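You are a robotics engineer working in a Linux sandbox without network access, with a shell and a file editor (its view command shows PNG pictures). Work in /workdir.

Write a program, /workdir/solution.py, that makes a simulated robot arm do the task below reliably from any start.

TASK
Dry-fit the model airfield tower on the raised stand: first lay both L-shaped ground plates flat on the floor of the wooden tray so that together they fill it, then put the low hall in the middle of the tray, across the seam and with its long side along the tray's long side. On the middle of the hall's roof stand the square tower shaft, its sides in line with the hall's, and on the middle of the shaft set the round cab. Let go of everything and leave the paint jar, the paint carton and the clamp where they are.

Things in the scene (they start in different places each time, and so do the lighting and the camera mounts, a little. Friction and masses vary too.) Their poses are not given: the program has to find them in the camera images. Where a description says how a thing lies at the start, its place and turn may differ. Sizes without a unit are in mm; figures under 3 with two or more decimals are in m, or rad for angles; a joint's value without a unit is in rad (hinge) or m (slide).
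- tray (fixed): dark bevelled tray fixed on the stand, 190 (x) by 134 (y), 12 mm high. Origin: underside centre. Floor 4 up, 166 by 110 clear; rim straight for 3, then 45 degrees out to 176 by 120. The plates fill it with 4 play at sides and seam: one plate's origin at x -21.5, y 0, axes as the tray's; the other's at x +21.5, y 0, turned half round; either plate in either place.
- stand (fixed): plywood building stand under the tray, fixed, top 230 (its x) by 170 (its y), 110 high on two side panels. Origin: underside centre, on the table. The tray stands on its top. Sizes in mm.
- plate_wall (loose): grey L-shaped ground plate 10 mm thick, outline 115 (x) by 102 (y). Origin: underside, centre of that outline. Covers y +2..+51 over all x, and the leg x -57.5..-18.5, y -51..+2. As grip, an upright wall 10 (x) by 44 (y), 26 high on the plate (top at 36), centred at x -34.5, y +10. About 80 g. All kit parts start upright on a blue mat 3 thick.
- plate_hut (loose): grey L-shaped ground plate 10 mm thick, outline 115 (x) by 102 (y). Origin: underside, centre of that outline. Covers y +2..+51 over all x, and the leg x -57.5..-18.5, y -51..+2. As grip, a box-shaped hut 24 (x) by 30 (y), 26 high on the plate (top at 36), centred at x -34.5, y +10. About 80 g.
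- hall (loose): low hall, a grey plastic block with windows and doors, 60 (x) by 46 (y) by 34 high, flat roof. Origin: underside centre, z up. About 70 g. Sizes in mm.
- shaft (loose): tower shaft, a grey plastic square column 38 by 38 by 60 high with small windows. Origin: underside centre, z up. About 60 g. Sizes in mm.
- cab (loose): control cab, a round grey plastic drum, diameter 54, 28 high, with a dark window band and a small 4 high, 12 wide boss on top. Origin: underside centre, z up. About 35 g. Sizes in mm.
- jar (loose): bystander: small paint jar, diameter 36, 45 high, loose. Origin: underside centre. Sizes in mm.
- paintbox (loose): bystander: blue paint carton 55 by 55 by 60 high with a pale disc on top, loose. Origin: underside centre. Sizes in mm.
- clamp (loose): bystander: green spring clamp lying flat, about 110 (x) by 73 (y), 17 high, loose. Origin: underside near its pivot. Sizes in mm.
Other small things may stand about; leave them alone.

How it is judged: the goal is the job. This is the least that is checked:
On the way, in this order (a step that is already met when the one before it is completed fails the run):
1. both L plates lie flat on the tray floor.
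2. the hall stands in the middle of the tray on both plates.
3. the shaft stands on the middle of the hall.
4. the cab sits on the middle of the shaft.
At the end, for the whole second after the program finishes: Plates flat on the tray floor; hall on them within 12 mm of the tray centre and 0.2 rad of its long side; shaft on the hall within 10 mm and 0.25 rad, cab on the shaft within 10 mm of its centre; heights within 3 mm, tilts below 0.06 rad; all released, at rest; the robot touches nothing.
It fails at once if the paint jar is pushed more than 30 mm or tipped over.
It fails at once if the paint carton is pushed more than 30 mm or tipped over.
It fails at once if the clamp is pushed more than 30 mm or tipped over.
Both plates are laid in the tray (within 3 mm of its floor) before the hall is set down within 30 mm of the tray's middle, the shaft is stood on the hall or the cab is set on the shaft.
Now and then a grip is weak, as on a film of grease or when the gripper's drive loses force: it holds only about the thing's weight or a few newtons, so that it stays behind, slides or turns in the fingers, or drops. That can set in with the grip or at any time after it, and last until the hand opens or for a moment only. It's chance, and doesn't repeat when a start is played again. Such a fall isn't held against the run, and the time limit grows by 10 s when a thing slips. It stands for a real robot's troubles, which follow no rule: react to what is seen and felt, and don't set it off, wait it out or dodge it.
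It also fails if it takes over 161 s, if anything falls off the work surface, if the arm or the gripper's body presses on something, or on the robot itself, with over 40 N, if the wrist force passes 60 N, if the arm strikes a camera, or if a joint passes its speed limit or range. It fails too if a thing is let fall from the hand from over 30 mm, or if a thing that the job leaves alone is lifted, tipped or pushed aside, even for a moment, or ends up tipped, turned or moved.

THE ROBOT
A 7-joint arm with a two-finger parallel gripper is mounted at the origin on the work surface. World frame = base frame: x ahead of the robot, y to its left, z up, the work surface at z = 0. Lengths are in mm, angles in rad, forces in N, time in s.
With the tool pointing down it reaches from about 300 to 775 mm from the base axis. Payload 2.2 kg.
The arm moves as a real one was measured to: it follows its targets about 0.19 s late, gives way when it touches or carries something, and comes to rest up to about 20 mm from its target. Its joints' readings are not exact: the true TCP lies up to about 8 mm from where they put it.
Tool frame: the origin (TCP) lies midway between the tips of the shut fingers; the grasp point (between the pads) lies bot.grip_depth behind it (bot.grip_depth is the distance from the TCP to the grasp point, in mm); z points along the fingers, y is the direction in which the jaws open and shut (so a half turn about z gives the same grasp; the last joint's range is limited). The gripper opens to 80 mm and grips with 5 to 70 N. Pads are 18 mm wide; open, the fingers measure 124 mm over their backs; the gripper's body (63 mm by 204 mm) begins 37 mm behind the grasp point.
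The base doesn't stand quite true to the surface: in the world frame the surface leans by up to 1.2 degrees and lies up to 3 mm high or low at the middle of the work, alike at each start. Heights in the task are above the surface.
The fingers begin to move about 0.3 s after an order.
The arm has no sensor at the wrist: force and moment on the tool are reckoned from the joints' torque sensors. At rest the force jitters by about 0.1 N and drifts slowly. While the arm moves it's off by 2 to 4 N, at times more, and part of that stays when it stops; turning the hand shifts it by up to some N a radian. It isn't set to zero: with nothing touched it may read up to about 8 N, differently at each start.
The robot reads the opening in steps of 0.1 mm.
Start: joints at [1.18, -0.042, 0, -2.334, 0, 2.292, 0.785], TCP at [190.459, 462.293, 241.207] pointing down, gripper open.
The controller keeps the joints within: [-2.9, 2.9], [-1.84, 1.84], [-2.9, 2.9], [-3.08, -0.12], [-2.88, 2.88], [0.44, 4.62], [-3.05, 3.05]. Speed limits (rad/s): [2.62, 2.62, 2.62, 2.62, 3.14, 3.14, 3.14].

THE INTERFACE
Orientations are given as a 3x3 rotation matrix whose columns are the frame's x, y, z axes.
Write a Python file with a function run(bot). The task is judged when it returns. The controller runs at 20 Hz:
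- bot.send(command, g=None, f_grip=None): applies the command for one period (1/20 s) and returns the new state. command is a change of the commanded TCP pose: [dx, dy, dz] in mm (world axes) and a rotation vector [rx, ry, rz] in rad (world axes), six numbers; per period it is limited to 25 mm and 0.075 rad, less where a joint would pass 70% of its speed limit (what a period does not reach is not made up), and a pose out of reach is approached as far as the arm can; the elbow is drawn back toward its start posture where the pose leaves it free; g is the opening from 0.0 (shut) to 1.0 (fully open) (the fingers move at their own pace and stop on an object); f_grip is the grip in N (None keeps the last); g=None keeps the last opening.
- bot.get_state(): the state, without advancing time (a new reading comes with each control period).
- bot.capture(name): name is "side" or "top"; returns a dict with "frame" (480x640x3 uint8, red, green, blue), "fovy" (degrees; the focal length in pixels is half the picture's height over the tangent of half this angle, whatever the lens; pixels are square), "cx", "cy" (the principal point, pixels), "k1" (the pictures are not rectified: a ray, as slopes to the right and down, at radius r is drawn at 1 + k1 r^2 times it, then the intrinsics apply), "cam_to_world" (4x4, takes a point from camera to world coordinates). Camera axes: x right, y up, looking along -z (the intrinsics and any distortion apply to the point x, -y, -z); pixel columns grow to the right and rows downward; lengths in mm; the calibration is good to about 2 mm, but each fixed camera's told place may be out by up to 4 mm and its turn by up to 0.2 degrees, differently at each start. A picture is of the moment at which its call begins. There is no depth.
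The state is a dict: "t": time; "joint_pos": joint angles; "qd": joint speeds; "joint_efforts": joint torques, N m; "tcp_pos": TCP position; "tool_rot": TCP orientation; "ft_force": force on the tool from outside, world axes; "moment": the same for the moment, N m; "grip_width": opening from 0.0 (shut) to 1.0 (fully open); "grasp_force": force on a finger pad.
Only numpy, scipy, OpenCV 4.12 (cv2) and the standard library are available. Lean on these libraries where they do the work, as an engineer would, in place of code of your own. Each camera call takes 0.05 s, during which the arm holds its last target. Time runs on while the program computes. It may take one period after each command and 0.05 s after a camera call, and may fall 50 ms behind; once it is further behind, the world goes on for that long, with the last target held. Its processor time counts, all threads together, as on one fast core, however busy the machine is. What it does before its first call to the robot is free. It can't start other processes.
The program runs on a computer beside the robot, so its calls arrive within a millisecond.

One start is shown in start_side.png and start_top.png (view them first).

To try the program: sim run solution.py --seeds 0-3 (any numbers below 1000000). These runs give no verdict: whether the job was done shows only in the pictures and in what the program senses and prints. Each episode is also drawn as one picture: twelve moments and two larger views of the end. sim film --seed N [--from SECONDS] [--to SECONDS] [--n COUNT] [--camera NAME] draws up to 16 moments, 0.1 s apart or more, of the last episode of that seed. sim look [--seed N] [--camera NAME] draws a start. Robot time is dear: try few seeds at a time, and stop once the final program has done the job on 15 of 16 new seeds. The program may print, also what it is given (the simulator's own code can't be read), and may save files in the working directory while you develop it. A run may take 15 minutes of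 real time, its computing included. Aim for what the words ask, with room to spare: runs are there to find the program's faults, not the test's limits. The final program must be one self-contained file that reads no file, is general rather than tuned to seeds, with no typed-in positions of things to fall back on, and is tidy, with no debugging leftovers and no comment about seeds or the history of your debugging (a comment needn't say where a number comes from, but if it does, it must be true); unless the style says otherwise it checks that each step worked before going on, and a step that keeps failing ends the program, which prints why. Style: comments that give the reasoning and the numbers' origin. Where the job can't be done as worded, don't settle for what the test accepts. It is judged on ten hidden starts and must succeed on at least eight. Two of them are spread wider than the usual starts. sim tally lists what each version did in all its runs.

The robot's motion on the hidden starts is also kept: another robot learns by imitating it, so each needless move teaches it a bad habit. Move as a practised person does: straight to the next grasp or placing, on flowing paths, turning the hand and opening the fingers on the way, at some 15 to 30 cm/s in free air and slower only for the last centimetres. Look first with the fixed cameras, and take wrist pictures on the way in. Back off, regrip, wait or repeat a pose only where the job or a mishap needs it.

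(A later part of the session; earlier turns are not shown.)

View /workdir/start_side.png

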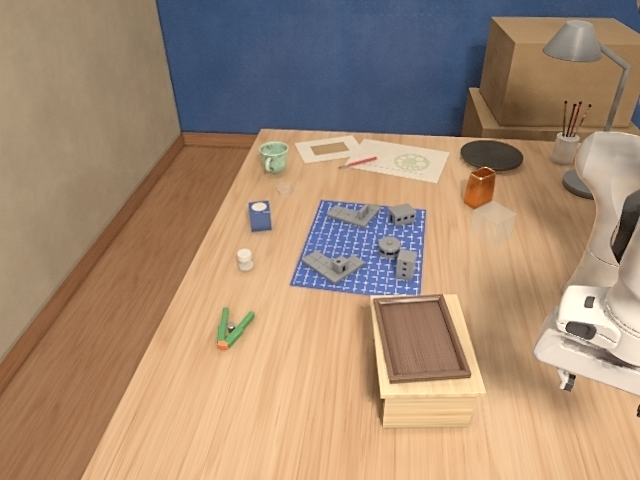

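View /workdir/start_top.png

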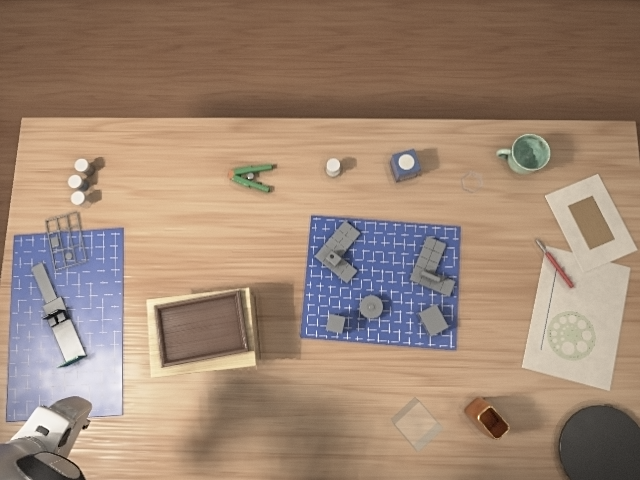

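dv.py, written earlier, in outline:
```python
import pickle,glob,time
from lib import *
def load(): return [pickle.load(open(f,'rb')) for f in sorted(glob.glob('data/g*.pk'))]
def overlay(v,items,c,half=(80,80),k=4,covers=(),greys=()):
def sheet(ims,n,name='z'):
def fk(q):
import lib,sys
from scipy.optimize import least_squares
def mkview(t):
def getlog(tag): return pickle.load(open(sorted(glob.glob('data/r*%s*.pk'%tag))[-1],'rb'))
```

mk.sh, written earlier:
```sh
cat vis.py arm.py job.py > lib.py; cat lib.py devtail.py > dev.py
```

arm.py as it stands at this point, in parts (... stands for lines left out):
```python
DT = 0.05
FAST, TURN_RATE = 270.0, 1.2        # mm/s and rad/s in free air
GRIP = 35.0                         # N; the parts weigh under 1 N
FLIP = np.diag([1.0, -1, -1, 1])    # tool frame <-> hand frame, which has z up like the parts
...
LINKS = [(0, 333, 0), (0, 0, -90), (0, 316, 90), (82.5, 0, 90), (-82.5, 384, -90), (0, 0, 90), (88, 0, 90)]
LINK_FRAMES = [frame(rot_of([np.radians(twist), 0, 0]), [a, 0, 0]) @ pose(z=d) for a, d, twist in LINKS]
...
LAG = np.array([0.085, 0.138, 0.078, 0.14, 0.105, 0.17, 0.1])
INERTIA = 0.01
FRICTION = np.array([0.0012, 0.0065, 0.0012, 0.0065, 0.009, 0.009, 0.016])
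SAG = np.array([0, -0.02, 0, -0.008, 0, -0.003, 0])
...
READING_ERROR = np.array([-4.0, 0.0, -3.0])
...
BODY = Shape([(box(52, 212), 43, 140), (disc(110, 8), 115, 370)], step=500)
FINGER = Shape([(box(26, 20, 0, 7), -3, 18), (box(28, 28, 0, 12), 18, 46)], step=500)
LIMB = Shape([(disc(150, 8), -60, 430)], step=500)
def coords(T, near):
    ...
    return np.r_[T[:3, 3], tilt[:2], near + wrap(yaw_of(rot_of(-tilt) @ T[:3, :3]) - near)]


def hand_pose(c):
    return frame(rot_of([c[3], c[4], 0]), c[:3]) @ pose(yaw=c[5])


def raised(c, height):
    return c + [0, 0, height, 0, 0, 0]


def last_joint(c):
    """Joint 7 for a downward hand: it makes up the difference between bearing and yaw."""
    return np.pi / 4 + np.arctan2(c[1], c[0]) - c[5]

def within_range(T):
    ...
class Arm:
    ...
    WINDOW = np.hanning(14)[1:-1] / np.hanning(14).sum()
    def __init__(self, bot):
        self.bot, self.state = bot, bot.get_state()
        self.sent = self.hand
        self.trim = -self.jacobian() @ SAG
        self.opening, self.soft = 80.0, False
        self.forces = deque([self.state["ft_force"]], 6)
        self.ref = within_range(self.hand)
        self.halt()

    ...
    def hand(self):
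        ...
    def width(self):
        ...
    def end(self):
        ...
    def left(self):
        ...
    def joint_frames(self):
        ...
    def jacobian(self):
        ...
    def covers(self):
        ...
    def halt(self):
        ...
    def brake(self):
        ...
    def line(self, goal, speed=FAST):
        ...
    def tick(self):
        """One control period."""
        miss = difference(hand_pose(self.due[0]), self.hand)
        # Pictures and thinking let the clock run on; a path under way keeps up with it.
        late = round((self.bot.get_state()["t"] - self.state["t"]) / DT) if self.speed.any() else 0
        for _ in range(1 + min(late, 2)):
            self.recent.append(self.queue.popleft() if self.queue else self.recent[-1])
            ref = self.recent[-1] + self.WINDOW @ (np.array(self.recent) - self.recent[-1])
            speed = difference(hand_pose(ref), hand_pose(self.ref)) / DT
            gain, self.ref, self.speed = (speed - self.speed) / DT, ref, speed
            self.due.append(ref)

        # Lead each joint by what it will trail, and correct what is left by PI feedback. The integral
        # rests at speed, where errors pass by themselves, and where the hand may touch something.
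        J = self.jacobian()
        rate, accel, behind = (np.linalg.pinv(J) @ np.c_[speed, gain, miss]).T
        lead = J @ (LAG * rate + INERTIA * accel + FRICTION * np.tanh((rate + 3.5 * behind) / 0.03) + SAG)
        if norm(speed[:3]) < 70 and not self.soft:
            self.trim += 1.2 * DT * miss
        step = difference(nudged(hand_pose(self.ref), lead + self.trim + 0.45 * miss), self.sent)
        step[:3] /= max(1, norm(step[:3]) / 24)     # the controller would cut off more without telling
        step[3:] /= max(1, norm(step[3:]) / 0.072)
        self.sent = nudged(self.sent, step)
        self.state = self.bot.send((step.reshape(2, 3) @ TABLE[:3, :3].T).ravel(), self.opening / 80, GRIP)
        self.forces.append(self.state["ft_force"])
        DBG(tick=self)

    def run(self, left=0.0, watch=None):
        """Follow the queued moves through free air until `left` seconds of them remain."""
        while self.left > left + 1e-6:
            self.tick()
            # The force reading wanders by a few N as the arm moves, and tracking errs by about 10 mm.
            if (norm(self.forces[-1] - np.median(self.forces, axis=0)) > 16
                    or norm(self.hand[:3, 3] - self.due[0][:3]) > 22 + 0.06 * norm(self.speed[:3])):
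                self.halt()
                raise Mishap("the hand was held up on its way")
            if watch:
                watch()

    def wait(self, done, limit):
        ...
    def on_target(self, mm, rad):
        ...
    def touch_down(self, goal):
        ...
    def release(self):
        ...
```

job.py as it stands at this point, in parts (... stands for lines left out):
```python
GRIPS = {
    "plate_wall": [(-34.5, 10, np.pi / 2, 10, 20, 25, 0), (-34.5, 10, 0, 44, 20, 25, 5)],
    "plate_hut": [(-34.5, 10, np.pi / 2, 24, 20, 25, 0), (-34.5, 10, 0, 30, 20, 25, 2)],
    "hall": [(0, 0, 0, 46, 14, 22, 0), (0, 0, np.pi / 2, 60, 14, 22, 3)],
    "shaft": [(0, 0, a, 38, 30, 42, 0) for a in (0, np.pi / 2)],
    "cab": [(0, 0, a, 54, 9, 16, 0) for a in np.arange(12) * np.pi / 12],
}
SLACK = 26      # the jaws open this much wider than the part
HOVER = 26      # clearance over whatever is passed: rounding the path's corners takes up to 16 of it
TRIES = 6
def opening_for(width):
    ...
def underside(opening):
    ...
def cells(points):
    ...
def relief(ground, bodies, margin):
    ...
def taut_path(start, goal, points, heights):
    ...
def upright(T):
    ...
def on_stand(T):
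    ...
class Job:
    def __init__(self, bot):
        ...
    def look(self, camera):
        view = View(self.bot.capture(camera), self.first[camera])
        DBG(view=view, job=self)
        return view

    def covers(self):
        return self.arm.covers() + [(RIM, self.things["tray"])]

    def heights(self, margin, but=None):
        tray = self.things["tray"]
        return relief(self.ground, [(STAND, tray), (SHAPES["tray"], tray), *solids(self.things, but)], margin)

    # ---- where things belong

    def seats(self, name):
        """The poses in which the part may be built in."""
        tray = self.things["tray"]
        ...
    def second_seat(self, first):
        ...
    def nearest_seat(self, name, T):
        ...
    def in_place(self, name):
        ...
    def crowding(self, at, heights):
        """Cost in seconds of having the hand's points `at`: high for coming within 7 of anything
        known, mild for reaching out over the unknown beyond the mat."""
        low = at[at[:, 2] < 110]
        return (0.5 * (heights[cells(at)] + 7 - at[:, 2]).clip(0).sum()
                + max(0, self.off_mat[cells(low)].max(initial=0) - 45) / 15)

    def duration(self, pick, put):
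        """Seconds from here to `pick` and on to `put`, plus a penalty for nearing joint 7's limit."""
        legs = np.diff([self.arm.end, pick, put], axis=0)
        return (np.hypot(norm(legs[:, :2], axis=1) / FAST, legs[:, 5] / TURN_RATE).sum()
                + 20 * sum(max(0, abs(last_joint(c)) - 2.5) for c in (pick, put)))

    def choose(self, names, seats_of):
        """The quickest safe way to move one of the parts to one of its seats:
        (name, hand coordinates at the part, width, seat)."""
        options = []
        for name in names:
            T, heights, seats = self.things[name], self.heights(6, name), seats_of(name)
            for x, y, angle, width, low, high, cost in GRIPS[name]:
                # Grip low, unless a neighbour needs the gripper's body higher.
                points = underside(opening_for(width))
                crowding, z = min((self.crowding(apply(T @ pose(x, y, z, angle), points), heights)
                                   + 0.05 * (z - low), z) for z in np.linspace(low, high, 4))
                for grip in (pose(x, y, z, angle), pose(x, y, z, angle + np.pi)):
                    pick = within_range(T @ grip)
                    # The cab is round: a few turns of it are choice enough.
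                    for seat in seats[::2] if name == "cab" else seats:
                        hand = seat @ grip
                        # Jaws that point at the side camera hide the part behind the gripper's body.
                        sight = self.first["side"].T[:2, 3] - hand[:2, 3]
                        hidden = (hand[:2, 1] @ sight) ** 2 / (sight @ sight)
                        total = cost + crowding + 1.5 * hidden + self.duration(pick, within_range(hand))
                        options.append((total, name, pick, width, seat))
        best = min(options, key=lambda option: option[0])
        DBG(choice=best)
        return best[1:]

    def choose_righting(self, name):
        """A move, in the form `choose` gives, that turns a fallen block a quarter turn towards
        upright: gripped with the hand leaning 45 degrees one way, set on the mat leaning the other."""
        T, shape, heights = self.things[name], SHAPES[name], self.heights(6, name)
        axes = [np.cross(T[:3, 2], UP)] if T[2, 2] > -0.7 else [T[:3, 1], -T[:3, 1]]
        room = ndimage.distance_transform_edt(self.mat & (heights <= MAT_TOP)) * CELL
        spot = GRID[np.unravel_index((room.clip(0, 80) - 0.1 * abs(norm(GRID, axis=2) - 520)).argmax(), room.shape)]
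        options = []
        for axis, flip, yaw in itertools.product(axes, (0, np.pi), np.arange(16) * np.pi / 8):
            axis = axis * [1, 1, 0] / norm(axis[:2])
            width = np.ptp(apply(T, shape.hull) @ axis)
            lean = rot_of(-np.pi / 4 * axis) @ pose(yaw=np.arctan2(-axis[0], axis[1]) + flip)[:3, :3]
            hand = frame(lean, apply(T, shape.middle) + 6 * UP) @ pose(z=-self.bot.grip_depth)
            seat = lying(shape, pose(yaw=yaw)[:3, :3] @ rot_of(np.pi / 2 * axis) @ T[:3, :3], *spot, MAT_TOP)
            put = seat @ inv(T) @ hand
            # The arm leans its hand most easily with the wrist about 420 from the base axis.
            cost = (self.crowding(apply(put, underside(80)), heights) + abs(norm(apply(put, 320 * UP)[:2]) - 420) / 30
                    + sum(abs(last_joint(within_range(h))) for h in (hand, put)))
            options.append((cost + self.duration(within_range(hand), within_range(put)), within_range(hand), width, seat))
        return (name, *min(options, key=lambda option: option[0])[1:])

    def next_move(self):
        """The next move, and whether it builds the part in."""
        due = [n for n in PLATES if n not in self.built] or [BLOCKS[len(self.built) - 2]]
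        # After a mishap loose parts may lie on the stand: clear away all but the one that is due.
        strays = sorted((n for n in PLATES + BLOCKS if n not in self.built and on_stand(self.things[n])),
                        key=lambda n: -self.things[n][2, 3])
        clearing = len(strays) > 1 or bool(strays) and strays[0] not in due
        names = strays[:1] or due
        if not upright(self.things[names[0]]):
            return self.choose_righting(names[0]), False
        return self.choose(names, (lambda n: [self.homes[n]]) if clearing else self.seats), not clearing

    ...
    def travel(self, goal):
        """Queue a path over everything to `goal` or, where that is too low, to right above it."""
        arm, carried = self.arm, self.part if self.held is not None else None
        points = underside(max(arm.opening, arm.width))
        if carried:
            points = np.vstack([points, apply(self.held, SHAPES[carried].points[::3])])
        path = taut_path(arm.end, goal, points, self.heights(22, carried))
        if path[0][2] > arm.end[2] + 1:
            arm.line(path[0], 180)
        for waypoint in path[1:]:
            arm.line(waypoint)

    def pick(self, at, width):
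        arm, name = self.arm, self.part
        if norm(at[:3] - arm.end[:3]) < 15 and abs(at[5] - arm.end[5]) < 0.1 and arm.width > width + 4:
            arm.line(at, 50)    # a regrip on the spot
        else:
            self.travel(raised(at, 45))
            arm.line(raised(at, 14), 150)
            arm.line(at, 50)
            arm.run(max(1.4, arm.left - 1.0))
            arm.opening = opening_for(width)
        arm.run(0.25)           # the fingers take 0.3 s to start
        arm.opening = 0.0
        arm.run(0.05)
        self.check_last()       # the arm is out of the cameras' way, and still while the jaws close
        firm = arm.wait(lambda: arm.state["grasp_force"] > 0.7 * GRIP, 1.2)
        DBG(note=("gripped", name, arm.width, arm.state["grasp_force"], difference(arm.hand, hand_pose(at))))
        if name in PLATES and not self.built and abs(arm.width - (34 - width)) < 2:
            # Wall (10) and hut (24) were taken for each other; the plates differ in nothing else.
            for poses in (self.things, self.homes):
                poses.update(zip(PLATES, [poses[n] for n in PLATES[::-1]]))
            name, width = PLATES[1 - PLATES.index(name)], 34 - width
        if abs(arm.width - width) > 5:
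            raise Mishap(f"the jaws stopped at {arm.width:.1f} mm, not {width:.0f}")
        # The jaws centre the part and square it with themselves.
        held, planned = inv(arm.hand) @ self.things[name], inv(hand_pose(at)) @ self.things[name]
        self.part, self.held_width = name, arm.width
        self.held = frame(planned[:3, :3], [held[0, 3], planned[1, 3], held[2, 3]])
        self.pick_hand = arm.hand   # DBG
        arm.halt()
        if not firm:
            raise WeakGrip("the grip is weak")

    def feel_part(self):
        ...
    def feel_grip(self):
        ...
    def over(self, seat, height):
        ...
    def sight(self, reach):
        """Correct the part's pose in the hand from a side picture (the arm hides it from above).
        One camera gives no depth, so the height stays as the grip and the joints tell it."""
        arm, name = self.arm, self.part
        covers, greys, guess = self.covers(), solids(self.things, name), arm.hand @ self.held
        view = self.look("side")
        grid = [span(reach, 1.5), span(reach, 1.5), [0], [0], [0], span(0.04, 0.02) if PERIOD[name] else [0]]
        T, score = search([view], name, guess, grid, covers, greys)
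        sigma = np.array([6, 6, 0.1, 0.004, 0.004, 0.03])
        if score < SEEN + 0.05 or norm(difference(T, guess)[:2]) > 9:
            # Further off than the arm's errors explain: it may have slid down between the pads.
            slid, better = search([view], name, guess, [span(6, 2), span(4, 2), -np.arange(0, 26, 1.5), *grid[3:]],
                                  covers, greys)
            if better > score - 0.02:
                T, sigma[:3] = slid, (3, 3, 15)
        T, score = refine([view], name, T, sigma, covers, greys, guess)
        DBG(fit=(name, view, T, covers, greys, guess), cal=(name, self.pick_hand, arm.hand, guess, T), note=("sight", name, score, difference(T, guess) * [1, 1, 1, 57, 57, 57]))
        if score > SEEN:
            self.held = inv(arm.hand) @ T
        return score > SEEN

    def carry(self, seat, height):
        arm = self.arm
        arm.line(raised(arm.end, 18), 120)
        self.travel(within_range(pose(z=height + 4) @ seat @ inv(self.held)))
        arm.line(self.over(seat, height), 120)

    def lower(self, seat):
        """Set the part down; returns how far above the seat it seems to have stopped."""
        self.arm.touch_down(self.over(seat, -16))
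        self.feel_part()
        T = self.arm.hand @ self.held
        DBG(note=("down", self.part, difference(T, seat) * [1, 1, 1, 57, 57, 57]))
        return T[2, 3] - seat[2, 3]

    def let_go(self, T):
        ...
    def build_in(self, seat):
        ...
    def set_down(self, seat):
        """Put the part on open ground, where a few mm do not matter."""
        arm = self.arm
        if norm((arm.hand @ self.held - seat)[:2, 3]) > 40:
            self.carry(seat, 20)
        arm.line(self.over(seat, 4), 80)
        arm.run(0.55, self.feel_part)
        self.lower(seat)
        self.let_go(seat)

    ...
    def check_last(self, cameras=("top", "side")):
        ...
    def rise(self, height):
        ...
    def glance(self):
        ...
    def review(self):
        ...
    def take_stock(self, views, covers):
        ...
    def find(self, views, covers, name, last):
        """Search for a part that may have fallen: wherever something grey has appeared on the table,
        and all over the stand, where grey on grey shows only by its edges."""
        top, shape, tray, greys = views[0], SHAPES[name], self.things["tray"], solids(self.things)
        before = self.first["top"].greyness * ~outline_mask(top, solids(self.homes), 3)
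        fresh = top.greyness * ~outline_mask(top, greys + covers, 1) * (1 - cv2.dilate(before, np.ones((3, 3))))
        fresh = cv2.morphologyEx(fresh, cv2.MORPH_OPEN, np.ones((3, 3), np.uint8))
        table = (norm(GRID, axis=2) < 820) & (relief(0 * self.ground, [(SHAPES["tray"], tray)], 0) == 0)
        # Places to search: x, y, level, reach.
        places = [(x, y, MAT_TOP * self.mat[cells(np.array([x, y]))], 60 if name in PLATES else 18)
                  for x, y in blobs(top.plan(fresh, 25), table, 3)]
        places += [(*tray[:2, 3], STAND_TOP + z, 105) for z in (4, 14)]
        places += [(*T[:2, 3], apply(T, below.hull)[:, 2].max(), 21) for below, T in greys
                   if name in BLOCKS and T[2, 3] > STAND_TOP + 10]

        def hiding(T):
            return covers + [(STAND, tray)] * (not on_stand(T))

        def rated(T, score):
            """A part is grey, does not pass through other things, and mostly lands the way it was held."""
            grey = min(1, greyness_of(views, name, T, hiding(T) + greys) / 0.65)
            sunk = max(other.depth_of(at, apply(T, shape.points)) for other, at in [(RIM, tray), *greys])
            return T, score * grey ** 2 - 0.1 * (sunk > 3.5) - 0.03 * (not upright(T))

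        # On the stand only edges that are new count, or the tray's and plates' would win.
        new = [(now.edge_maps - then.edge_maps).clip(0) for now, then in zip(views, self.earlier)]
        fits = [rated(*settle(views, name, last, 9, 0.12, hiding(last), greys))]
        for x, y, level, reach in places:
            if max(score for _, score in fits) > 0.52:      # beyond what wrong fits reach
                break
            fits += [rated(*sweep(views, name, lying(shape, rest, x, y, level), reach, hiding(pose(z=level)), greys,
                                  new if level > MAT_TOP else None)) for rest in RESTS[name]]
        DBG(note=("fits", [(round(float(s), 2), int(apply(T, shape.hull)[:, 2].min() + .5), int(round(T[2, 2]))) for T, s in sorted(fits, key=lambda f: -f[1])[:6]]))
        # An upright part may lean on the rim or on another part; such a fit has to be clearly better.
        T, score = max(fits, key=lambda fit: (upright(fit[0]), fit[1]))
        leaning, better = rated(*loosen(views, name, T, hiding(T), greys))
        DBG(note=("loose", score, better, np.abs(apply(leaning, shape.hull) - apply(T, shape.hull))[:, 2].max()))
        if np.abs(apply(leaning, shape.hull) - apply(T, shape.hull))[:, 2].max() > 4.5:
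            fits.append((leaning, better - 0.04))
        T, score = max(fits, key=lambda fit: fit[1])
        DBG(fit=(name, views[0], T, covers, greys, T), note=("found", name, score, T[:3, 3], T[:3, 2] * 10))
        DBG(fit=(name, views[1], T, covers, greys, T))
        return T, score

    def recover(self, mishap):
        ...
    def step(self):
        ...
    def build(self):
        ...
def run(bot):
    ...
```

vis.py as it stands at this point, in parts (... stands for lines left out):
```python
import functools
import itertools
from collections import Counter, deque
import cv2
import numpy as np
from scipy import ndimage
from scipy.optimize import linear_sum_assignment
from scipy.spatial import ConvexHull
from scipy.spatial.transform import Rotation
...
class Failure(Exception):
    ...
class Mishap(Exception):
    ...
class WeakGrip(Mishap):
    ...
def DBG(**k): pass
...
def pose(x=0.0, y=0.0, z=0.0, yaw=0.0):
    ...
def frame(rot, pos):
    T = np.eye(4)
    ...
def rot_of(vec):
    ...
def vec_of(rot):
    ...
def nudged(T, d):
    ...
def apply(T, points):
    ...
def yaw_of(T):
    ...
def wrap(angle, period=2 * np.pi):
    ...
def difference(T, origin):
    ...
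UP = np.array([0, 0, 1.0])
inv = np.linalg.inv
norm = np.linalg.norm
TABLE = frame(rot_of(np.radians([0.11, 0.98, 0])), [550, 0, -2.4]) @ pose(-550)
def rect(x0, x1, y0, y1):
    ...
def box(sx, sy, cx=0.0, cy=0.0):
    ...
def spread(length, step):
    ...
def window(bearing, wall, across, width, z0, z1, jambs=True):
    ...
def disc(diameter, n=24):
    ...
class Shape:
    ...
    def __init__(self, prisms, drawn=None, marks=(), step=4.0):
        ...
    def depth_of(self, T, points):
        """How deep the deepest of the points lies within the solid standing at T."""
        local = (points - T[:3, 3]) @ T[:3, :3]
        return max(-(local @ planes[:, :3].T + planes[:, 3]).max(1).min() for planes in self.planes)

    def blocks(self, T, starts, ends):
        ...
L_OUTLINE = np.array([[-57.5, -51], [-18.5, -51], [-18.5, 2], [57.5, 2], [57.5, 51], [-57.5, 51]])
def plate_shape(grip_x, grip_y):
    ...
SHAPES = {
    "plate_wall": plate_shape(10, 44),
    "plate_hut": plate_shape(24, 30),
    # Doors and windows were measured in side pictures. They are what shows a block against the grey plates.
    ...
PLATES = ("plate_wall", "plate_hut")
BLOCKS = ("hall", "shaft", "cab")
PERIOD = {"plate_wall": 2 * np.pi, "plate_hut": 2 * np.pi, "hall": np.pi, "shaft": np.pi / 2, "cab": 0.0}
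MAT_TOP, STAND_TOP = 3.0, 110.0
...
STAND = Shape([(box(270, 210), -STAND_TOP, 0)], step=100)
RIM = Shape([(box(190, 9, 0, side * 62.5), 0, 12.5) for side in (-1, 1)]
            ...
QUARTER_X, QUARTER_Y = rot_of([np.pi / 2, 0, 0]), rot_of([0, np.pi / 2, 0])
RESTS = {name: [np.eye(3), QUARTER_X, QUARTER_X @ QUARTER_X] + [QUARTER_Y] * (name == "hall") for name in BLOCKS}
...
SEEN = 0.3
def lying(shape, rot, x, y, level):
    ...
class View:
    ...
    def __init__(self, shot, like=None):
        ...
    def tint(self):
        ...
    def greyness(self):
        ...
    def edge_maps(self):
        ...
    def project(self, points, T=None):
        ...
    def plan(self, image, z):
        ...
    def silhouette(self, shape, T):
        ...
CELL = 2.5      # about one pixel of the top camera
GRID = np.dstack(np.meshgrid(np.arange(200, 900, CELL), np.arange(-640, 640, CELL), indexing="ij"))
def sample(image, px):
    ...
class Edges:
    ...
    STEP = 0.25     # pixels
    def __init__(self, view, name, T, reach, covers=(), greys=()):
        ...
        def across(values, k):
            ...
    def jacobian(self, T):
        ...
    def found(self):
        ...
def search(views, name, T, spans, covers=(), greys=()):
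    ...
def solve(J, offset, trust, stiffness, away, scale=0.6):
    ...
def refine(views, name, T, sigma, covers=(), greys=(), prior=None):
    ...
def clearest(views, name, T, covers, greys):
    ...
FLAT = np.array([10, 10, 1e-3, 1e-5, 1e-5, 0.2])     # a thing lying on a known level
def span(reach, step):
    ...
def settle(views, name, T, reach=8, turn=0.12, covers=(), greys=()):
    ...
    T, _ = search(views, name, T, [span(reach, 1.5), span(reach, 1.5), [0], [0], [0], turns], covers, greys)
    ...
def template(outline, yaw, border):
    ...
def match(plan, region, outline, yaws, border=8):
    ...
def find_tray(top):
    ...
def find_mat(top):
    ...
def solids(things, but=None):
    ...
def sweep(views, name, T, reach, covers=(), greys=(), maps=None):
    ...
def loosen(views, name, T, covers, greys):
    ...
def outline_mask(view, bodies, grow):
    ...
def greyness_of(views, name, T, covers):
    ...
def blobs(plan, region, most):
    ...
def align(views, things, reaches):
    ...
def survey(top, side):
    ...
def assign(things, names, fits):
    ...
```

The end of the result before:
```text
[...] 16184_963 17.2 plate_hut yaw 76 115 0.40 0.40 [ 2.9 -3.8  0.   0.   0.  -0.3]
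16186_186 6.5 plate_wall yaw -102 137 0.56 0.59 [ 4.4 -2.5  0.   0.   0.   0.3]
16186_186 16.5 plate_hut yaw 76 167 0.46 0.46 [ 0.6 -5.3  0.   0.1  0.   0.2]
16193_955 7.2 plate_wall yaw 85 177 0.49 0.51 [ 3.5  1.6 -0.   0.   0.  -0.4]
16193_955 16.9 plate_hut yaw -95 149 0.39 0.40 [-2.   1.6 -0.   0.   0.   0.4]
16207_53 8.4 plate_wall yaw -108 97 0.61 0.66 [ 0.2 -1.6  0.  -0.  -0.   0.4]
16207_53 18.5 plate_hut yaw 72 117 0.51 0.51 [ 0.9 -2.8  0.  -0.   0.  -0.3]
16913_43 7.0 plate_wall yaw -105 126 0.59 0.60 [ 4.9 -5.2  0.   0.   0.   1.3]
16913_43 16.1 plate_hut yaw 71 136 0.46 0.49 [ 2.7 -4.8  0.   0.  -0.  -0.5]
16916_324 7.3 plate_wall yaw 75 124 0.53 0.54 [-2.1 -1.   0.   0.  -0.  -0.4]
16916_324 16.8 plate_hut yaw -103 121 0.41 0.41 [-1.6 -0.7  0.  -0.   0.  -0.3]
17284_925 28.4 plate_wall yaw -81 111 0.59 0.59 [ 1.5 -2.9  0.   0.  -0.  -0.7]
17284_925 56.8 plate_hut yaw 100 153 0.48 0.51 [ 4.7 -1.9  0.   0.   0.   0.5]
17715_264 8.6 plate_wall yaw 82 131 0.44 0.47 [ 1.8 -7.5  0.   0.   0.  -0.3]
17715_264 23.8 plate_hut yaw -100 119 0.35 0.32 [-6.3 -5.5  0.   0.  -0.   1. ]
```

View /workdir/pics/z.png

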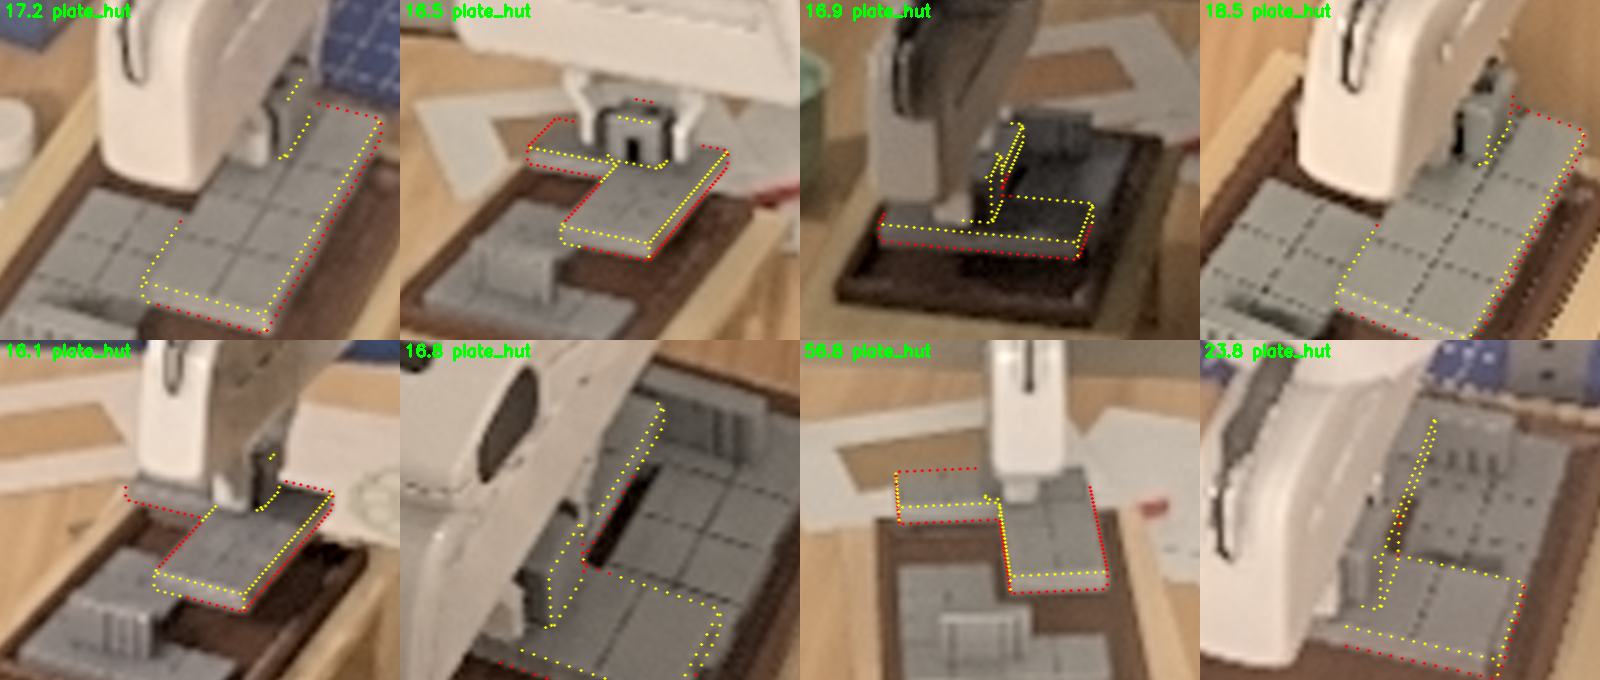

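```bash
cd /workdir && python3 - <<'E'
import re
def sub(f,a,b):
    s=open(f).read(); assert s.count(a)==1,(f,a,s.count(a)); open(f,'w').write(s.replace(a,b))
# arm
sub('arm.py','''def raised(c, height):
    return c + [0, 0, height, 0, 0, 0]
''','''def raised(c, distance):
    """The hand drawn back along its fingers."""
    return c + np.r_[distance * hand_pose(c)[:3, 2], 0, 0, 0]
''')
sub('arm.py','''        self.forces = deque([self.state["ft_force"]], 6)
''','''        self.tare = self.state["ft_force"]
        self.forces = deque([np.zeros(3)], 6)
''')
sub('arm.py','''self.forces.append(self.state["ft_force"])''','''self.forces.append(self.state["ft_force"] - self.tare)''')
sub('arm.py','''            if (norm(self.forces[-1] - np.median(self.forces, axis=0)) > 16
''','''            if (norm(self.forces[-1]) - norm(np.median(self.forces, axis=0)) > 14
''')
# job
sub('job.py','''    def heights(self, margin, but=None):
        tray = self.things["tray"]
        return relief(self.ground, [(STAND, tray), (SHAPES["tray"], tray), *solids(self.things, but)], margin)
''','''    def heights(self, margin, but=None, stand=True):
        fixed = [(shape, self.things["tray"]) for shape in [SHAPES["tray"]] + [STAND] * stand]
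        return relief(self.ground, fixed + solids(self.things, but), margin)
''')
sub('job.py','''        """Cost in seconds of having the hand's points `at`: high for coming within 7 of anything
        known, mild for reaching out over the unknown beyond the mat."""
        low = at[at[:, 2] < 110]
        return (0.5 * (heights[cells(at)] + 7 - at[:, 2]).clip(0).sum()
''','''        """Cost in seconds of having the hand's points `at`: high for coming within 7 of anything
        known, growing with the depth into where the stand may be, mild for reaching out over
        the unknown beyond the mat."""
        low = at[at[:, 2] < 110]
        return (0.5 * (heights[cells(at)] + 7 - at[:, 2]).clip(0).sum()
                + 0.5 * max(0, STAND.depth_of(self.things["tray"], at[at[:, 2] < STAND_TOP + 7]) + 13)
''')
s=open('job.py').read()
i=s.index('    def choose(self'); j=s.index('    def choose_righting')
s=s[:i]+'''    def blindness(self, name, hand):
        """Cost in seconds of what the side camera will miss when the part is placed with this hand pose."""
        eye = self.first["side"].T[:2, 3]
        sight = eye - hand[:2, 3]
        # Jaws that point at the camera hide the part behind the gripper's body, most of all at the
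        # tray's near end. That end is for the first plate, which shows well on the dark floor.
        far = norm(sight) > norm(eye - self.things["tray"][:2, 3])
        return 1.5 * (hand[:2, 1] @ sight) ** 2 / (sight @ sight) + 4 * (far and not self.built and name in PLATES)

    def grips(self, name, leans):
        """The part's grips, each at its best height: (cost, hand pose in the part's frame, width)."""
        T, heights = self.things[name], self.heights(6, name, stand=False)
        for (x, y, angle, width, low, high, cost), lean in itertools.product(GRIPS[name], leans):
            about_pads = frame(rot_of([0, lean, 0]), self.bot.grip_depth * UP) @ pose(z=-self.bot.grip_depth)
            points = apply(about_pads, underside(opening_for(width)))
            # Grip low, unless a neighbour needs the gripper's body higher.
            crowding, z = min((self.crowding(apply(T @ pose(x, y, z, angle), points), heights) + 0.05 * (z - low), z)
                              for z in np.linspace(low, high, 4))
            yield cost + crowding, pose(x, y, z, angle) @ about_pads, width

    def choose(self, names, seats_of, leans=(0,)):
        """The quickest safe way to move one of the parts to one of its seats:
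        (cost, name, hand coordinates at the part, width, seat)."""
        options = []
        for name in names:
            seats = seats_of(name)[::2 if name == "cab" else 1]     # it is round: a few turns are choice enough
            for (cost, grip, width), flip in itertools.product(self.grips(name, leans), (0, np.pi)):
                pick = within_range(self.things[name] @ grip @ pose(yaw=flip))
                for seat in seats:
                    put = seat @ grip @ pose(yaw=flip)
                    total = cost + self.blindness(name, put) + self.duration(pick, within_range(put))
                    options.append((total, name, pick, width, seat))
        DBG(choice=min(options, key=lambda option: option[0]))
        return min(options, key=lambda option: option[0])

'''+s[j:]
open('job.py','w').write(s)
sub('job.py','''        return self.choose(names, (lambda n: [self.homes[n]]) if clearing else self.seats), not clearing
''','''        if not clearing:
            cost, *move = self.choose(names, self.seats)
            if cost < 16 or strays:
                return move, True
        # A part that has fallen close to the stand leaves no room for an upright hand. A leaning
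        # one takes it back to where it lay at first, unless it lies there still.
        home_cost, *home_move = self.choose(names, lambda n: [self.homes[n]], (0, -0.6, 0.6))
        if clearing or home_cost < cost - 6 and norm((self.things[home_move[0]] - home_move[3])[:2, 3]) > 40:
            return home_move, False
        return move, True
''')
sub('job.py','''            arm.line(raised(at, 14), 150)
''','''            if norm(at[3:5]) > 0.3:     # a leaning hand is in close quarters
                arm.line(raised(at, 45), 70)
            arm.line(raised(at, 14), 150)
''')
sub('job.py','''            if better > score - 0.02:
                T, sigma[:3] = slid, (3, 3, 15)
''','''            if better > score - 0.02:
                T = slid
                if slid[2, 3] < guess[2, 3] - 2:
                    sigma[:3] = 3, 3, 15
''')
sub('job.py','''    def lower(self, seat):
        """Set the part down; returns how far above the seat it seems to have stopped."""
        self.arm.touch_down(self.over(seat, -16))
''','''    def lower(self, seat, beyond=16):
        """Set the part down, feeling for the seat up to `beyond` below where it is expected;
        returns how far above it the part seems to have stopped."""
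        self.arm.touch_down(self.over(seat, -beyond))
''')
sub('job.py','''        if norm((arm.hand @ self.held - seat)[:2, 3]) > 40:
            self.carry(seat, 20)
        arm.line(self.over(seat, 4), 80)
        arm.run(0.55, self.feel_part)
        self.lower(seat)
''','''        back = seat is self.things[self.part]   # there the height is known, and weak jaws could not feel it
        if norm((arm.hand @ self.held - seat)[:2, 3]) > 40:
            self.carry(seat, 20)
        arm.line(self.over(seat, 4), 80)
        arm.run(0.55, self.feel_part)
        self.lower(seat, 3 if back else 16)
''')
sub('job.py','''        if np.abs(apply(leaning, shape.hull) - apply(T, shape.hull))[:, 2].max() > 4.5:
''','''        levels = apply(leaning, shape.hull)[:, 2]
        if np.abs(levels - apply(T, shape.hull)[:, 2]).max() > 4.5 and (on_stand(T) or levels.min() < MAT_TOP + 2):
''')
sub('job.py','heights = self.things[name], SHAPES[name], self.heights(6, name)','heights = self.things[name], SHAPES[name], self.heights(6, name, stand=False)')
sub('vis.py','''        return max(-(local @ planes[:, :3].T + planes[:, 3]).max(1).min() for planes in self.planes)''',
'''        return max(-(local @ planes[:, :3].T + planes[:, 3]).max(1).min(initial=np.inf) for planes in self.planes)''')
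E
sh mk.sh; cat > ch.py <<'E'
from dv import *
np.set_printoptions(precision=2)
L=getlog('17715_264')
for d in load():
    class B:
        grip_depth=8.8
        def capture(s,n): return d[n][0]
        def get_state(s): return d['s']
    J=Job(B()); out=[]
    for k in range(5):
        t=time.time(); c=[]; lib.DBG=lambda choice=None,**k: c.append(choice[0]) if choice else None
        (n,at,w,seat),b=J.next_move(); dt=time.time()-t
        put=within_range(seat@inv(J.things[n])@hand_pose(at))
        out.append('%s w%d %s c%s j7 %.1f>%.1f %dms'%(n[-4:],w,'' if b else 'HOME',np.round(c,1),last_joint(at),last_joint(put),dt*1000))
        J.things[n]=seat;J.built.append(n);J.arm.recent.append(put)
    print(' | '.join(out))
class B:
    grip_depth=8.8
    def capture(s,n): return L['shots'][n=='side']
    def get_state(s): return L['ticks'][0]
J=Job(B());V=[v for v in L['views'] if abs(v[0]-80.5)<.06]
J.things=dict(V[0][7]);J.arm.state=V[0][8];J.arm.halt();J.part='cab';J.earlier=list(J.first.values())
lib.DBG=lambda note=None,choice=None,**k: print(note or choice[:4]) if note or choice else None
J.take_stock([mkview(v[1:7]) for v in V],J.covers()); print(J.next_move())
E
python3 ch.py
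```

```text
_hut w24  c[7.6] j7 -2.4>0.9 10ms | wall w10  c[7.6] j7 -1.2>0.7 4ms | hall w46  c[5.3] j7 0.6>2.4 4ms | haft w38  c[3.2] j7 1.0>2.4 6ms | cab w54  c[3.5] j7 1.5>2.4 48ms
_hut w24  c[6.] j7 -1.3>0.6 10ms | wall w10  c[6.4] j7 0.3>0.4 3ms | hall w46  c[3.7] j7 -0.2>-1.1 4ms | haft w38  c[5.3] j7 0.0>-1.1 6ms | cab w54  c[4.1] j7 -0.5>-1.4 41ms
wall w10  c[6.6] j7 0.6>1.6 12ms | _hut w24  c[6.] j7 -0.4>1.5 5ms | hall w46  c[4.7] j7 1.4>0.0 5ms | haft w38  c[5.] j7 -1.8>0.0 7ms | cab w54  c[3.5] j7 -1.7>-0.2 55ms
wall w10  c[4.9] j7 -0.0>0.7 9ms | _hut w30  c[8.4] j7 -0.2>2.1 4ms | hall w46  c[5.6] j7 0.0>-1.0 5ms | haft w38  c[4.4] j7 1.1>-1.0 4ms | cab w54  c[3.2] j7 0.2>-1.2 55ms
wall w10  c[5.3] j7 -0.5>0.8 12ms | _hut w24  c[5.8] j7 0.5>0.6 4ms | hall w46  c[5.] j7 1.7>2.3 5ms | haft w38  c[5.4] j7 1.6>-0.9 6ms | cab w54  c[3.1] j7 0.3>-1.2 57ms
wall w10  c[5.6] j7 0.8>1.4 11ms | _hut w24  c[5.4] j7 0.0>1.2 3ms | hall w46  c[4.] j7 0.9>-0.3 5ms | haft w38  c[5.3] j7 -0.5>-0.3 4ms | cab w54  c[3.2] j7 -1.3>-0.8 51ms
wall w10  c[6.1] j7 -1.0>1.5 14ms | _hut w24  c[6.8] j7 -1.4>1.4 5ms | hall w46  c[4.3] j7 0.1>-0.1 6ms | haft w38  c[3.4] j7 -0.3>-0.1 8ms | cab w54  c[5.2] j7 -0.4>-0.4 65ms
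wall w10  c[5.2] j7 1.0>0.2 10ms | _hut w24  c[6.] j7 0.2>0.1 4ms | hall w46  c[3.8] j7 1.7>1.7 4ms | haft w38  c[5.7] j7 1.2>1.7 6ms | cab w54  c[2.6] j7 2.4>1.7 52ms
_hut w24  c[4.8] j7 0.1>0.1 9ms | wall w10  c[8.7] j7 -1.9>-0.1 4ms | hall w46  c[5.7] j7 1.1>-1.6 5ms | haft w38  c[4.6] j7 -1.1>-1.6 5ms | cab w54  c[3.6] j7 -0.5>-1.3 53ms
_hut w30  c[7.3] j7 0.8>-0.2 10ms | wall w10  c[5.4] j7 0.1>1.2 3ms | hall w46  c[4.6] j7 -1.2>-0.3 4ms | haft w38  c[2.] j7 -0.9>-0.3 6ms | cab w54  c[2.5] j7 -0.9>-0.6 48ms
wall w10  c[6.3] j7 -1.0>1.4 8ms | _hut w24  c[6.] j7 -0.8>-1.9 3ms | hall w46  c[3.] j7 -2.0>-0.2 4ms | haft w38  c[4.9] j7 -1.1>-0.2 5ms | cab w54  c[3.] j7 -1.1>-0.5 45ms
wall w10  c[5.4] j7 0.5>1.0 10ms | _hut w24  c[6.] j7 -1.0>0.9 4ms | hall w46  c[3.4] j7 1.1>-0.6 4ms | haft w38  c[4.5] j7 -0.7>-0.6 5ms | cab w54  c[3.5] j7 -1.2>-0.6 50ms
('still', 'plate_wall', np.float64(0.5998170664911492), np.float32(0.9990588))
('still', 'plate_hut', np.float64(0.6100607093660627), np.float32(0.9585059))
('still', 'hall', np.float64(0.33064042565566204), 1.0)
('still', 'shaft', np.float64(0.4084135366200121), np.float32(0.9979437))
('fits', [(0.49, 0, 1), (0.46, 0, -1), (0.29, 124, 1), (0.26, 114, 1), (0.23, 0, 0), (0.22, 114, 0)])
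('loose', np.float64(0.48529652791143213), np.float64(0.56762331052081), np.float64(11.199119239915614))
('found', 'cab', np.float64(0.48529652791143213), array([519.39,  57.33,  -0.  ]), array([-0., -0., 10.]))
('built', ['plate_wall', 'plate_hut', 'hall', 'shaft'])
(np.float64(377.5410974246645), 'cab', array([519.39,  57.33,  16.  ,   0.  ,  -0.  ,   1.31]), 54)
(np.float64(361.4220074685709), 'cab', array([519.39,  62.3 ,  17.54,   0.6 ,  -0.  ,   1.57]), 54)
(['cab', array([519.39,  62.3 ,  17.54,   0.6 ,  -0.  ,   1.57]), 54, array([[   0.95,    0.31,   -0.  ,  518.37],
       [  -0.31,    0.95,    0.  , -137.74],
       [   0.  ,    0.  ,    1.  ,    3.  ],
       [   0.  ,    0.  ,    0.  ,    1.  ]])], False)
```

```bash
cd /workdir && python3 - <<'E'
def sub(f,a,b):
    s=open(f).read(); assert s.count(a)==1,(f,a,s.count(a)); open(f,'w').write(s.replace(a,b))
sub('job.py','''    def heights(self, margin, but=None, stand=True):
        fixed = [(shape, self.things["tray"]) for shape in [SHAPES["tray"]] + [STAND] * stand]
        return relief(self.ground, fixed + solids(self.things, but), margin)
''','''    def surroundings(self, name):
        """A height map of what a hand that grips the part must miss, the stand apart.
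        Where the part has come to lie there is evidently room for the fingers."""
        ground = np.where(norm(GRID - self.things[name][:2, 3], axis=2) < 70, np.float32(MAT_TOP), self.ground)
        return relief(ground, [(SHAPES["tray"], self.things["tray"]), *solids(self.things, name)], 6)
''')
s=open('job.py').read().replace('self.heights(6, name, stand=False)','self.surroundings(name)'); open('job.py','w').write(s)
sub('job.py','''        path = taut_path(arm.end, goal, points, self.heights(22, carried))
''','''        bodies = [(shape, self.things["tray"]) for shape in (STAND, SHAPES["tray"])] + solids(self.things, carried)
        path = taut_path(arm.end, goal, points, relief(self.ground, bodies, 22))
''')
E
sh mk.sh; python3 ch.py | cut -c1-230 | tail -22
```

```text
wall w10  c[5.3] j7 -0.5>0.8 19ms | _hut w24  c[5.8] j7 0.5>0.6 9ms | hall w46  c[5.] j7 1.7>2.3 9ms | haft w38  c[5.4] j7 1.6>-0.9 11ms | cab w54  c[3.1] j7 0.3>-1.2 53ms
wall w10  c[5.6] j7 0.8>1.4 22ms | _hut w24  c[5.4] j7 0.0>1.2 9ms | hall w46  c[4.] j7 0.9>-0.3 9ms | haft w38  c[5.3] j7 -0.5>-0.3 10ms | cab w54  c[3.2] j7 -1.3>-0.8 51ms
wall w10  c[6.1] j7 -1.0>1.5 23ms | _hut w24  c[6.8] j7 -1.4>1.4 11ms | hall w46  c[4.3] j7 0.1>-0.1 9ms | haft w38  c[3.4] j7 -0.3>-0.1 12ms | cab w54  c[5.2] j7 -0.4>-0.4 64ms
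wall w10  c[5.2] j7 1.0>0.2 20ms | _hut w24  c[6.] j7 0.2>0.1 9ms | hall w46  c[3.8] j7 1.7>1.7 11ms | haft w38  c[5.7] j7 1.2>1.7 11ms | cab w54  c[2.6] j7 2.4>1.7 59ms
_hut w24  c[4.8] j7 0.1>0.1 21ms | wall w10  c[8.7] j7 -1.9>-0.1 8ms | hall w46  c[5.7] j7 1.1>-1.6 10ms | haft w38  c[4.6] j7 -1.1>-1.6 11ms | cab w54  c[3.6] j7 -0.5>-1.3 52ms
_hut w30  c[7.3] j7 0.8>-0.2 23ms | wall w10  c[5.4] j7 0.1>1.2 10ms | hall w46  c[4.6] j7 -1.2>-0.3 9ms | haft w38  c[2.] j7 -0.9>-0.3 11ms | cab w54  c[2.5] j7 -0.9>-0.6 56ms
wall w10  c[6.3] j7 -1.0>1.4 24ms | _hut w24  c[6.] j7 -0.8>-1.9 11ms | hall w46  c[3.] j7 -2.0>-0.2 10ms | haft w38  c[4.9] j7 -1.1>-0.2 13ms | cab w54  c[3.] j7 -1.1>-0.5 69ms
wall w10  c[5.4] j7 0.5>1.0 21ms | _hut w24  c[6.] j7 -1.0>0.9 8ms | hall w46  c[3.4] j7 1.1>-0.6 10ms | haft w38  c[4.5] j7 -0.7>-0.6 11ms | cab w54  c[3.5] j7 -1.2>-0.6 57ms
('still', 'plate_wall', np.float64(0.5998170664911492), np.float32(0.9990588))
('still', 'plate_hut', np.float64(0.6100607093660627), np.float32(0.9585059))
('still', 'hall', np.float64(0.33064042565566204), 1.0)
('still', 'shaft', np.float64(0.4084135366200121), np.float32(0.9979437))
('fits', [(0.49, 0, 1), (0.46, 0, -1), (0.29, 124, 1), (0.26, 114, 1), (0.23, 0, 0), (0.22, 114, 0)])
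('loose', np.float64(0.48529652791143213), np.float64(0.56762331052081), np.float64(11.199119239915614))
('found', 'cab', np.float64(0.48529652791143213), array([519.39,  57.33,  -0.  ]), array([-0., -0., 10.]))
('built', ['plate_wall', 'plate_hut', 'hall', 'shaft'])
(np.float64(70.16142899800062), 'cab', array([519.39,  57.33,  16.  ,   0.  ,  -0.  ,   1.31]), 54)
(np.float64(66.20850869656441), 'cab', array([519.39,  62.3 ,  17.54,   0.6 ,  -0.  ,   1.57]), 54)
(['cab', array([519.39,  57.33,  16.  ,   0.  ,  -0.  ,   1.31]), 54, array([[  0.94,  -0.33,   0.  , 554.84],
       [  0.33,   0.94,   0.  , 191.71],
       [ -0.  ,  -0.  ,   1.  , 218.  ],
       [  0.  ,   0.  ,   0.  ,   1.  ]])], True)
```

```bash
cd /workdir && python3 - <<'E'
def sub(f,a,b):
    s=open(f).read(); assert s.count(a)==1,(f,a,s.count(a)); open(f,'w').write(s.replace(a,b))
sub('job.py','''        Where the part has come to lie there is evidently room for the fingers."""
        ground = np.where(norm(GRID - self.things[name][:2, 3], axis=2) < 70, np.float32(MAT_TOP), self.ground)
''','''        A part that has fallen off the mat has to be fetched, so there the ground counts as clear."""
        ground = self.ground if self.mat[cells(self.things[name][:2, 3])] else self.ground.clip(None, MAT_TOP)
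''')
E
sh mk.sh; python3 ch.py | cut -c1-230 | tail -6
```

```text
(np.float64(31.161428958501876), 'cab', array([519.39,  57.33,  16.  ,   0.  ,  -0.  ,   1.31]), 54)
(np.float64(20.83798481259627), 'cab', array([519.39,  62.3 ,  15.2 ,   0.6 ,  -0.  ,   1.57]), 54)
(['cab', array([519.39,  62.3 ,  15.2 ,   0.6 ,  -0.  ,   1.57]), 54, array([[   0.95,    0.31,   -0.  ,  518.37],
       [  -0.31,    0.95,    0.  , -137.74],
       [   0.  ,    0.  ,    1.  ,    3.  ],
       [   0.  ,    0.  ,    0.  ,    1.  ]])], False)
```

```bash
cd /workdir && sed -i 's/ground = self.ground if self.mat\[cells(self.things\[name\]\[:2, 3\])\] else self.ground.clip(None, MAT_TOP)/ground = self.ground.clip(None, MAT_TOP if self.off_mat[cells(self.things[name][:2, 3])] > 25 else None)/' job.py && tail -1 inj.py; tail -1 inj.py | grep -o "cab=([^)]*)" > cabf; sh mk.sh; (cat dev.py hook.py; echo "FAULTS=dict(hall=('weak',5),shaft=('slide',150),$(cat cabf))") > inj.py; tail -1 inj.py; sim run inj.py --seeds 8
```

```text
FAULTS=dict(plate_hut=('drop',-150),hall=('drop',-130),shaft=('drop',70),cab=('drop',60))
FAULTS=dict(hall=('weak',5),shaft=('slide',150),cab=('drop',60))
seed 8: ran (105.62 s, 12.47 s of it while the program computed)
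  peaks (forces smoothed over 0.04 s; joint_speed as a share of its limit): {'wrist_N': 34.35, 'joint_speed': 0.5}
  printed:
    6.0 gripped plate_hut 29.74 34.69 [-0.2  1.   1.4 -0.   0.   0. ]
    8.2 sight plate_hut 0.46 [-1.  -5.9  0.   0.  -0.  -1. ]
    9.8 down plate_hut [ 1.2  0.2 -0.2 -0.2 -0.3 -0.1]
    9.8 sight plate_hut 0.46 [-0.5  1.   0.  -0.  -0.   0.3]
    13.5 check plate_hut 0.69 0.96 [0.6 0.3] off [-1.7  1.1] -0.93
    13.9 gripped plate_wall 9.70 34.74 [ 0.7  1.2  2.5  0.  -0.   0. ]
    16.4 sight plate_wall 0.43 [ 1.8 -7.8  0.   0.   0.  -0.4]
    18.1 down plate_wall [ 2.6  0.9 -1.   0.1 -0.5  0.1]
    18.1 sight plate_wall 0.50 [ 0.3  0.6  0.  -0.  -0.   0.2]
    21.3 check plate_wall 0.57 1.00 [0.2 0.4] off [ 2.3 -2.7] -0.11
    21.8 gripped hall 45.60 34.88 [ 0.2  0.2  2.   0.   0.  -0. ]
    INJECT hall weak 22.2 [ 462.9 -209.8   33.6]
    hall: the grip went weak
    23.6 down hall [-0.1  2.   0.   0.1 -0.1 -0.2]
    24.5 check plate_wall 0.57 1.00 [ 0. -0.] off [ 2.2 -2.8] -0.15
    24.9 gripped hall 45.50 34.91 [-0.5  2.5  1.2  0.  -0.  -0. ]
    27.4 sight hall 0.40 [-0.4  0.4  0.  -0.   0.   0.1]
    28.4 down hall [ 0.9 -0.9  0.8 -0.1 -0.3  0.2]
    28.4 sight hall 0.36 [ 0.1 -0.7  0.  -0.   0.   0.3]
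    31.2 check hall 0.38 1.00 [0.7 1.6] off [ 0.3 -1.7] -0.66
    31.7 gripped shaft 37.67 34.80 [-0.7  0.2  1.2 -0.   0.  -0. ]
    INJECT shaft slide 32.75 [529.6  17.4 166.9]
    33.5 sight shaft 0.39 [-0.3  0.  -7.3 -0.   0.   0.3]
    34.5 down shaft [ 0.6 -0.5  1.1  0.3 -0.1  0.1]
    34.5 sight shaft 0.35 [ 0.4 -0.7  0.  -0.   0.   0. ]
    37.6 check shaft 0.41 1.00 [0.4 0.3] off [-0.6 -1.5] -0.02
    38.0 gripped cab 53.11 34.92 [ 0.1  0.8  1.6  0.   0.  -0. ]
    INJECT cab drop 38.8 [ 536.9 -100.8   64.7]
    cab: it slipped out of the hand
    42.0 fits [(0.51, 0, 1), (0.48, 0, -1), (0.23, 0, 0), (0.19, 158, 1), (0.16, 158, -1), (0.0, 124, 1)]
    42.0 loose 0.51 0.60 5.31
    42.0 found cab 0.56 [520.9  57.7   3.1] [-0.6 -0.5 10. ]
    42.0 built ['plate_wall', 'plate_hut', 'hall', 'shaft']
    45.6 check shaft 0.35 1.00 [-0.2  0.1] off [-0.4 -1.5] -0.11
    46.0 gripped cab 52.70 34.97 [-0.3 -0.1  1.5 -0.   0.  -0. ]
    cab: the grip went weak
    47.0 down cab [-0.4 -0.3 -1.5  0.   0.2 -0.3]
    48.0 check shaft 0.34 1.00 [-0.   0.1] off [-0.3 -1.5] 0.17
    48.5 gripped cab 52.38 34.86 [-0.3 -0.2 -0.1  0.   0.  -0. ]
    50.4 sight cab 0.22 [-1.6 -0.  -6.4 -0.  -0.   0. ]
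    51.9 down cab [  0.5   0.2 -13.2  -0.    0.4  -0.2]
    51.9 sight cab 0.22 [  2.5   1.  -26.4   0.    0.   -0. ]
    53.1 check cab 0.19 0.00 [-2.9  6.5] off [0.3 7.1] -1.11
    cab: it is not where it was put
    54.9 fits [(0.41, 158, 1), (0.34, 158, -1), (0.33, 124, -1), (0.31, 0, 1), (0.31, 0, 0), (0.3, 114, 1)]
    54.9 loose 0.41 0.42 1.74
    54.9 found cab 0.41 [555.2 165.  158. ] [ 0. -0. 10.]
    54.9 fits [(0.49, 0, 0), (0.24, 0, -1), (0.23, 158, 1), (0.21, 158, 1), (0.2, 0, 1), (0.18, 158, -1)]
    54.9 loose 0.23 0.14 8.08
    54.9 found shaft 0.49 [530.2 422.8  19. ] [ 5.3 -8.5 -0. ]
    54.9 fits [(0.41, 158, 1), (0.34, 158, -1), (0.33, 124, -1), (0.3, 114, 1), (0.25, 114, -1), (0.21, 124, 1)]
    54.9 loose 0.41 0.42 1.74
    54.9 found cab 0.41 [555.2 165.  158. ] [ 0. -0. 10.]
    54.9 built ['plate_wall', 'plate_hut', 'hall']
    60.1 check hall 0.32 1.00 [-0.3 -0.4] off [-1.9 -0.8] -3.93
    60.5 gripped cab 53.11 34.99 [ 1.5  0.5  0.7 -0.  -0.   0. ]
    63.0 down cab [ 1.1  1.8 -0.3  0.   0.  -0.6]
    64.5 glance cab 0.62 True 0.95 [ 0.8  2.  -0.   0.   0.   0.3]
    shaft: the hand was held up on its way
    71.5 fits [(0.48, 0, 0), (0.48, 0, 0), (0.21, 0, -1), (0.2, 0, 1), (0.16, 114, 0), (0.0, 158, 1)]
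    71.5 loose 0.20 0.19 8.84
    71.5 found shaft 0.48 [530.3 422.9  19. ] [ 5.2 -8.5 -0. ]
    71.5 built ['plate_wall', 'plate_hut', 'hall']
    shaft: the hand was held up on its way
    78.7 fits [(0.49, 0, 0), (0.49, 0, 0), (0.23, 0, -1), (0.2, 0, 1), (0.18, 114, 0), (0.0, 158, 1)]
    78.7 loose 0.20 0.36 8.18
    78.7 found shaft 0.49 [530.2 422.9  19. ] [ 5.3 -8.5 -0. ]
    78.7 built ['plate_wall', 'plate_hut', 'hall']
    shaft: the hand was held up on its way
    85.7 fits [(0.48, 0, 0), (0.48, 0, 0), (0.22, 0, -1), (0.2, 0, 1), (0.19, 114, 0), (0.0, 158, 1)]
    85.7 loose 0.20 0.29 10.83
    85.7 found shaft 0.48 [530.2 422.8  19. ] [ 5.3 -8.5 -0. ]
    85.7 built ['plate_wall', 'plate_hut', 'hall']
    shaft: the hand was held up on its way
    92.7 fits [(0.49, 0, 0), (0.49, 0, 0), (0.23, 0, -1), (0.2, 0, 1), (0.2, 114, 0), (0.0, 158, 1)]
    92.7 loose 0.20 0.18 9.32
    92.7 found shaft 0.49 [530.1 422.8  19. ] [ 5.3 -8.5 -0. ]
    92.7 built ['plate_wall', 'plate_hut', 'hall']
    shaft: the hand was held up on its way
    99.7 fits [(0.49, 0, 0), (0.49, 0, 0), (0.24, 0, -1), (0.2, 0, 1), (0.17, 114, 0), (0.0, 158, 1)]
    99.7 loose 0.20 0.26 13.27
    99.7 found shaft 0.49 [530.1 422.8  19. ] [ 5.3 -8.5 -0. ]
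    99.7 built ['plate_wall', 'plate_hut', 'hall']
    shaft: the hand was held up on its way
    Stopped: 6 tries with the shaft failed
    log 18316_264
seed 8 drawn, picture: /workdir/pics/film_25_8.png
1 run
```

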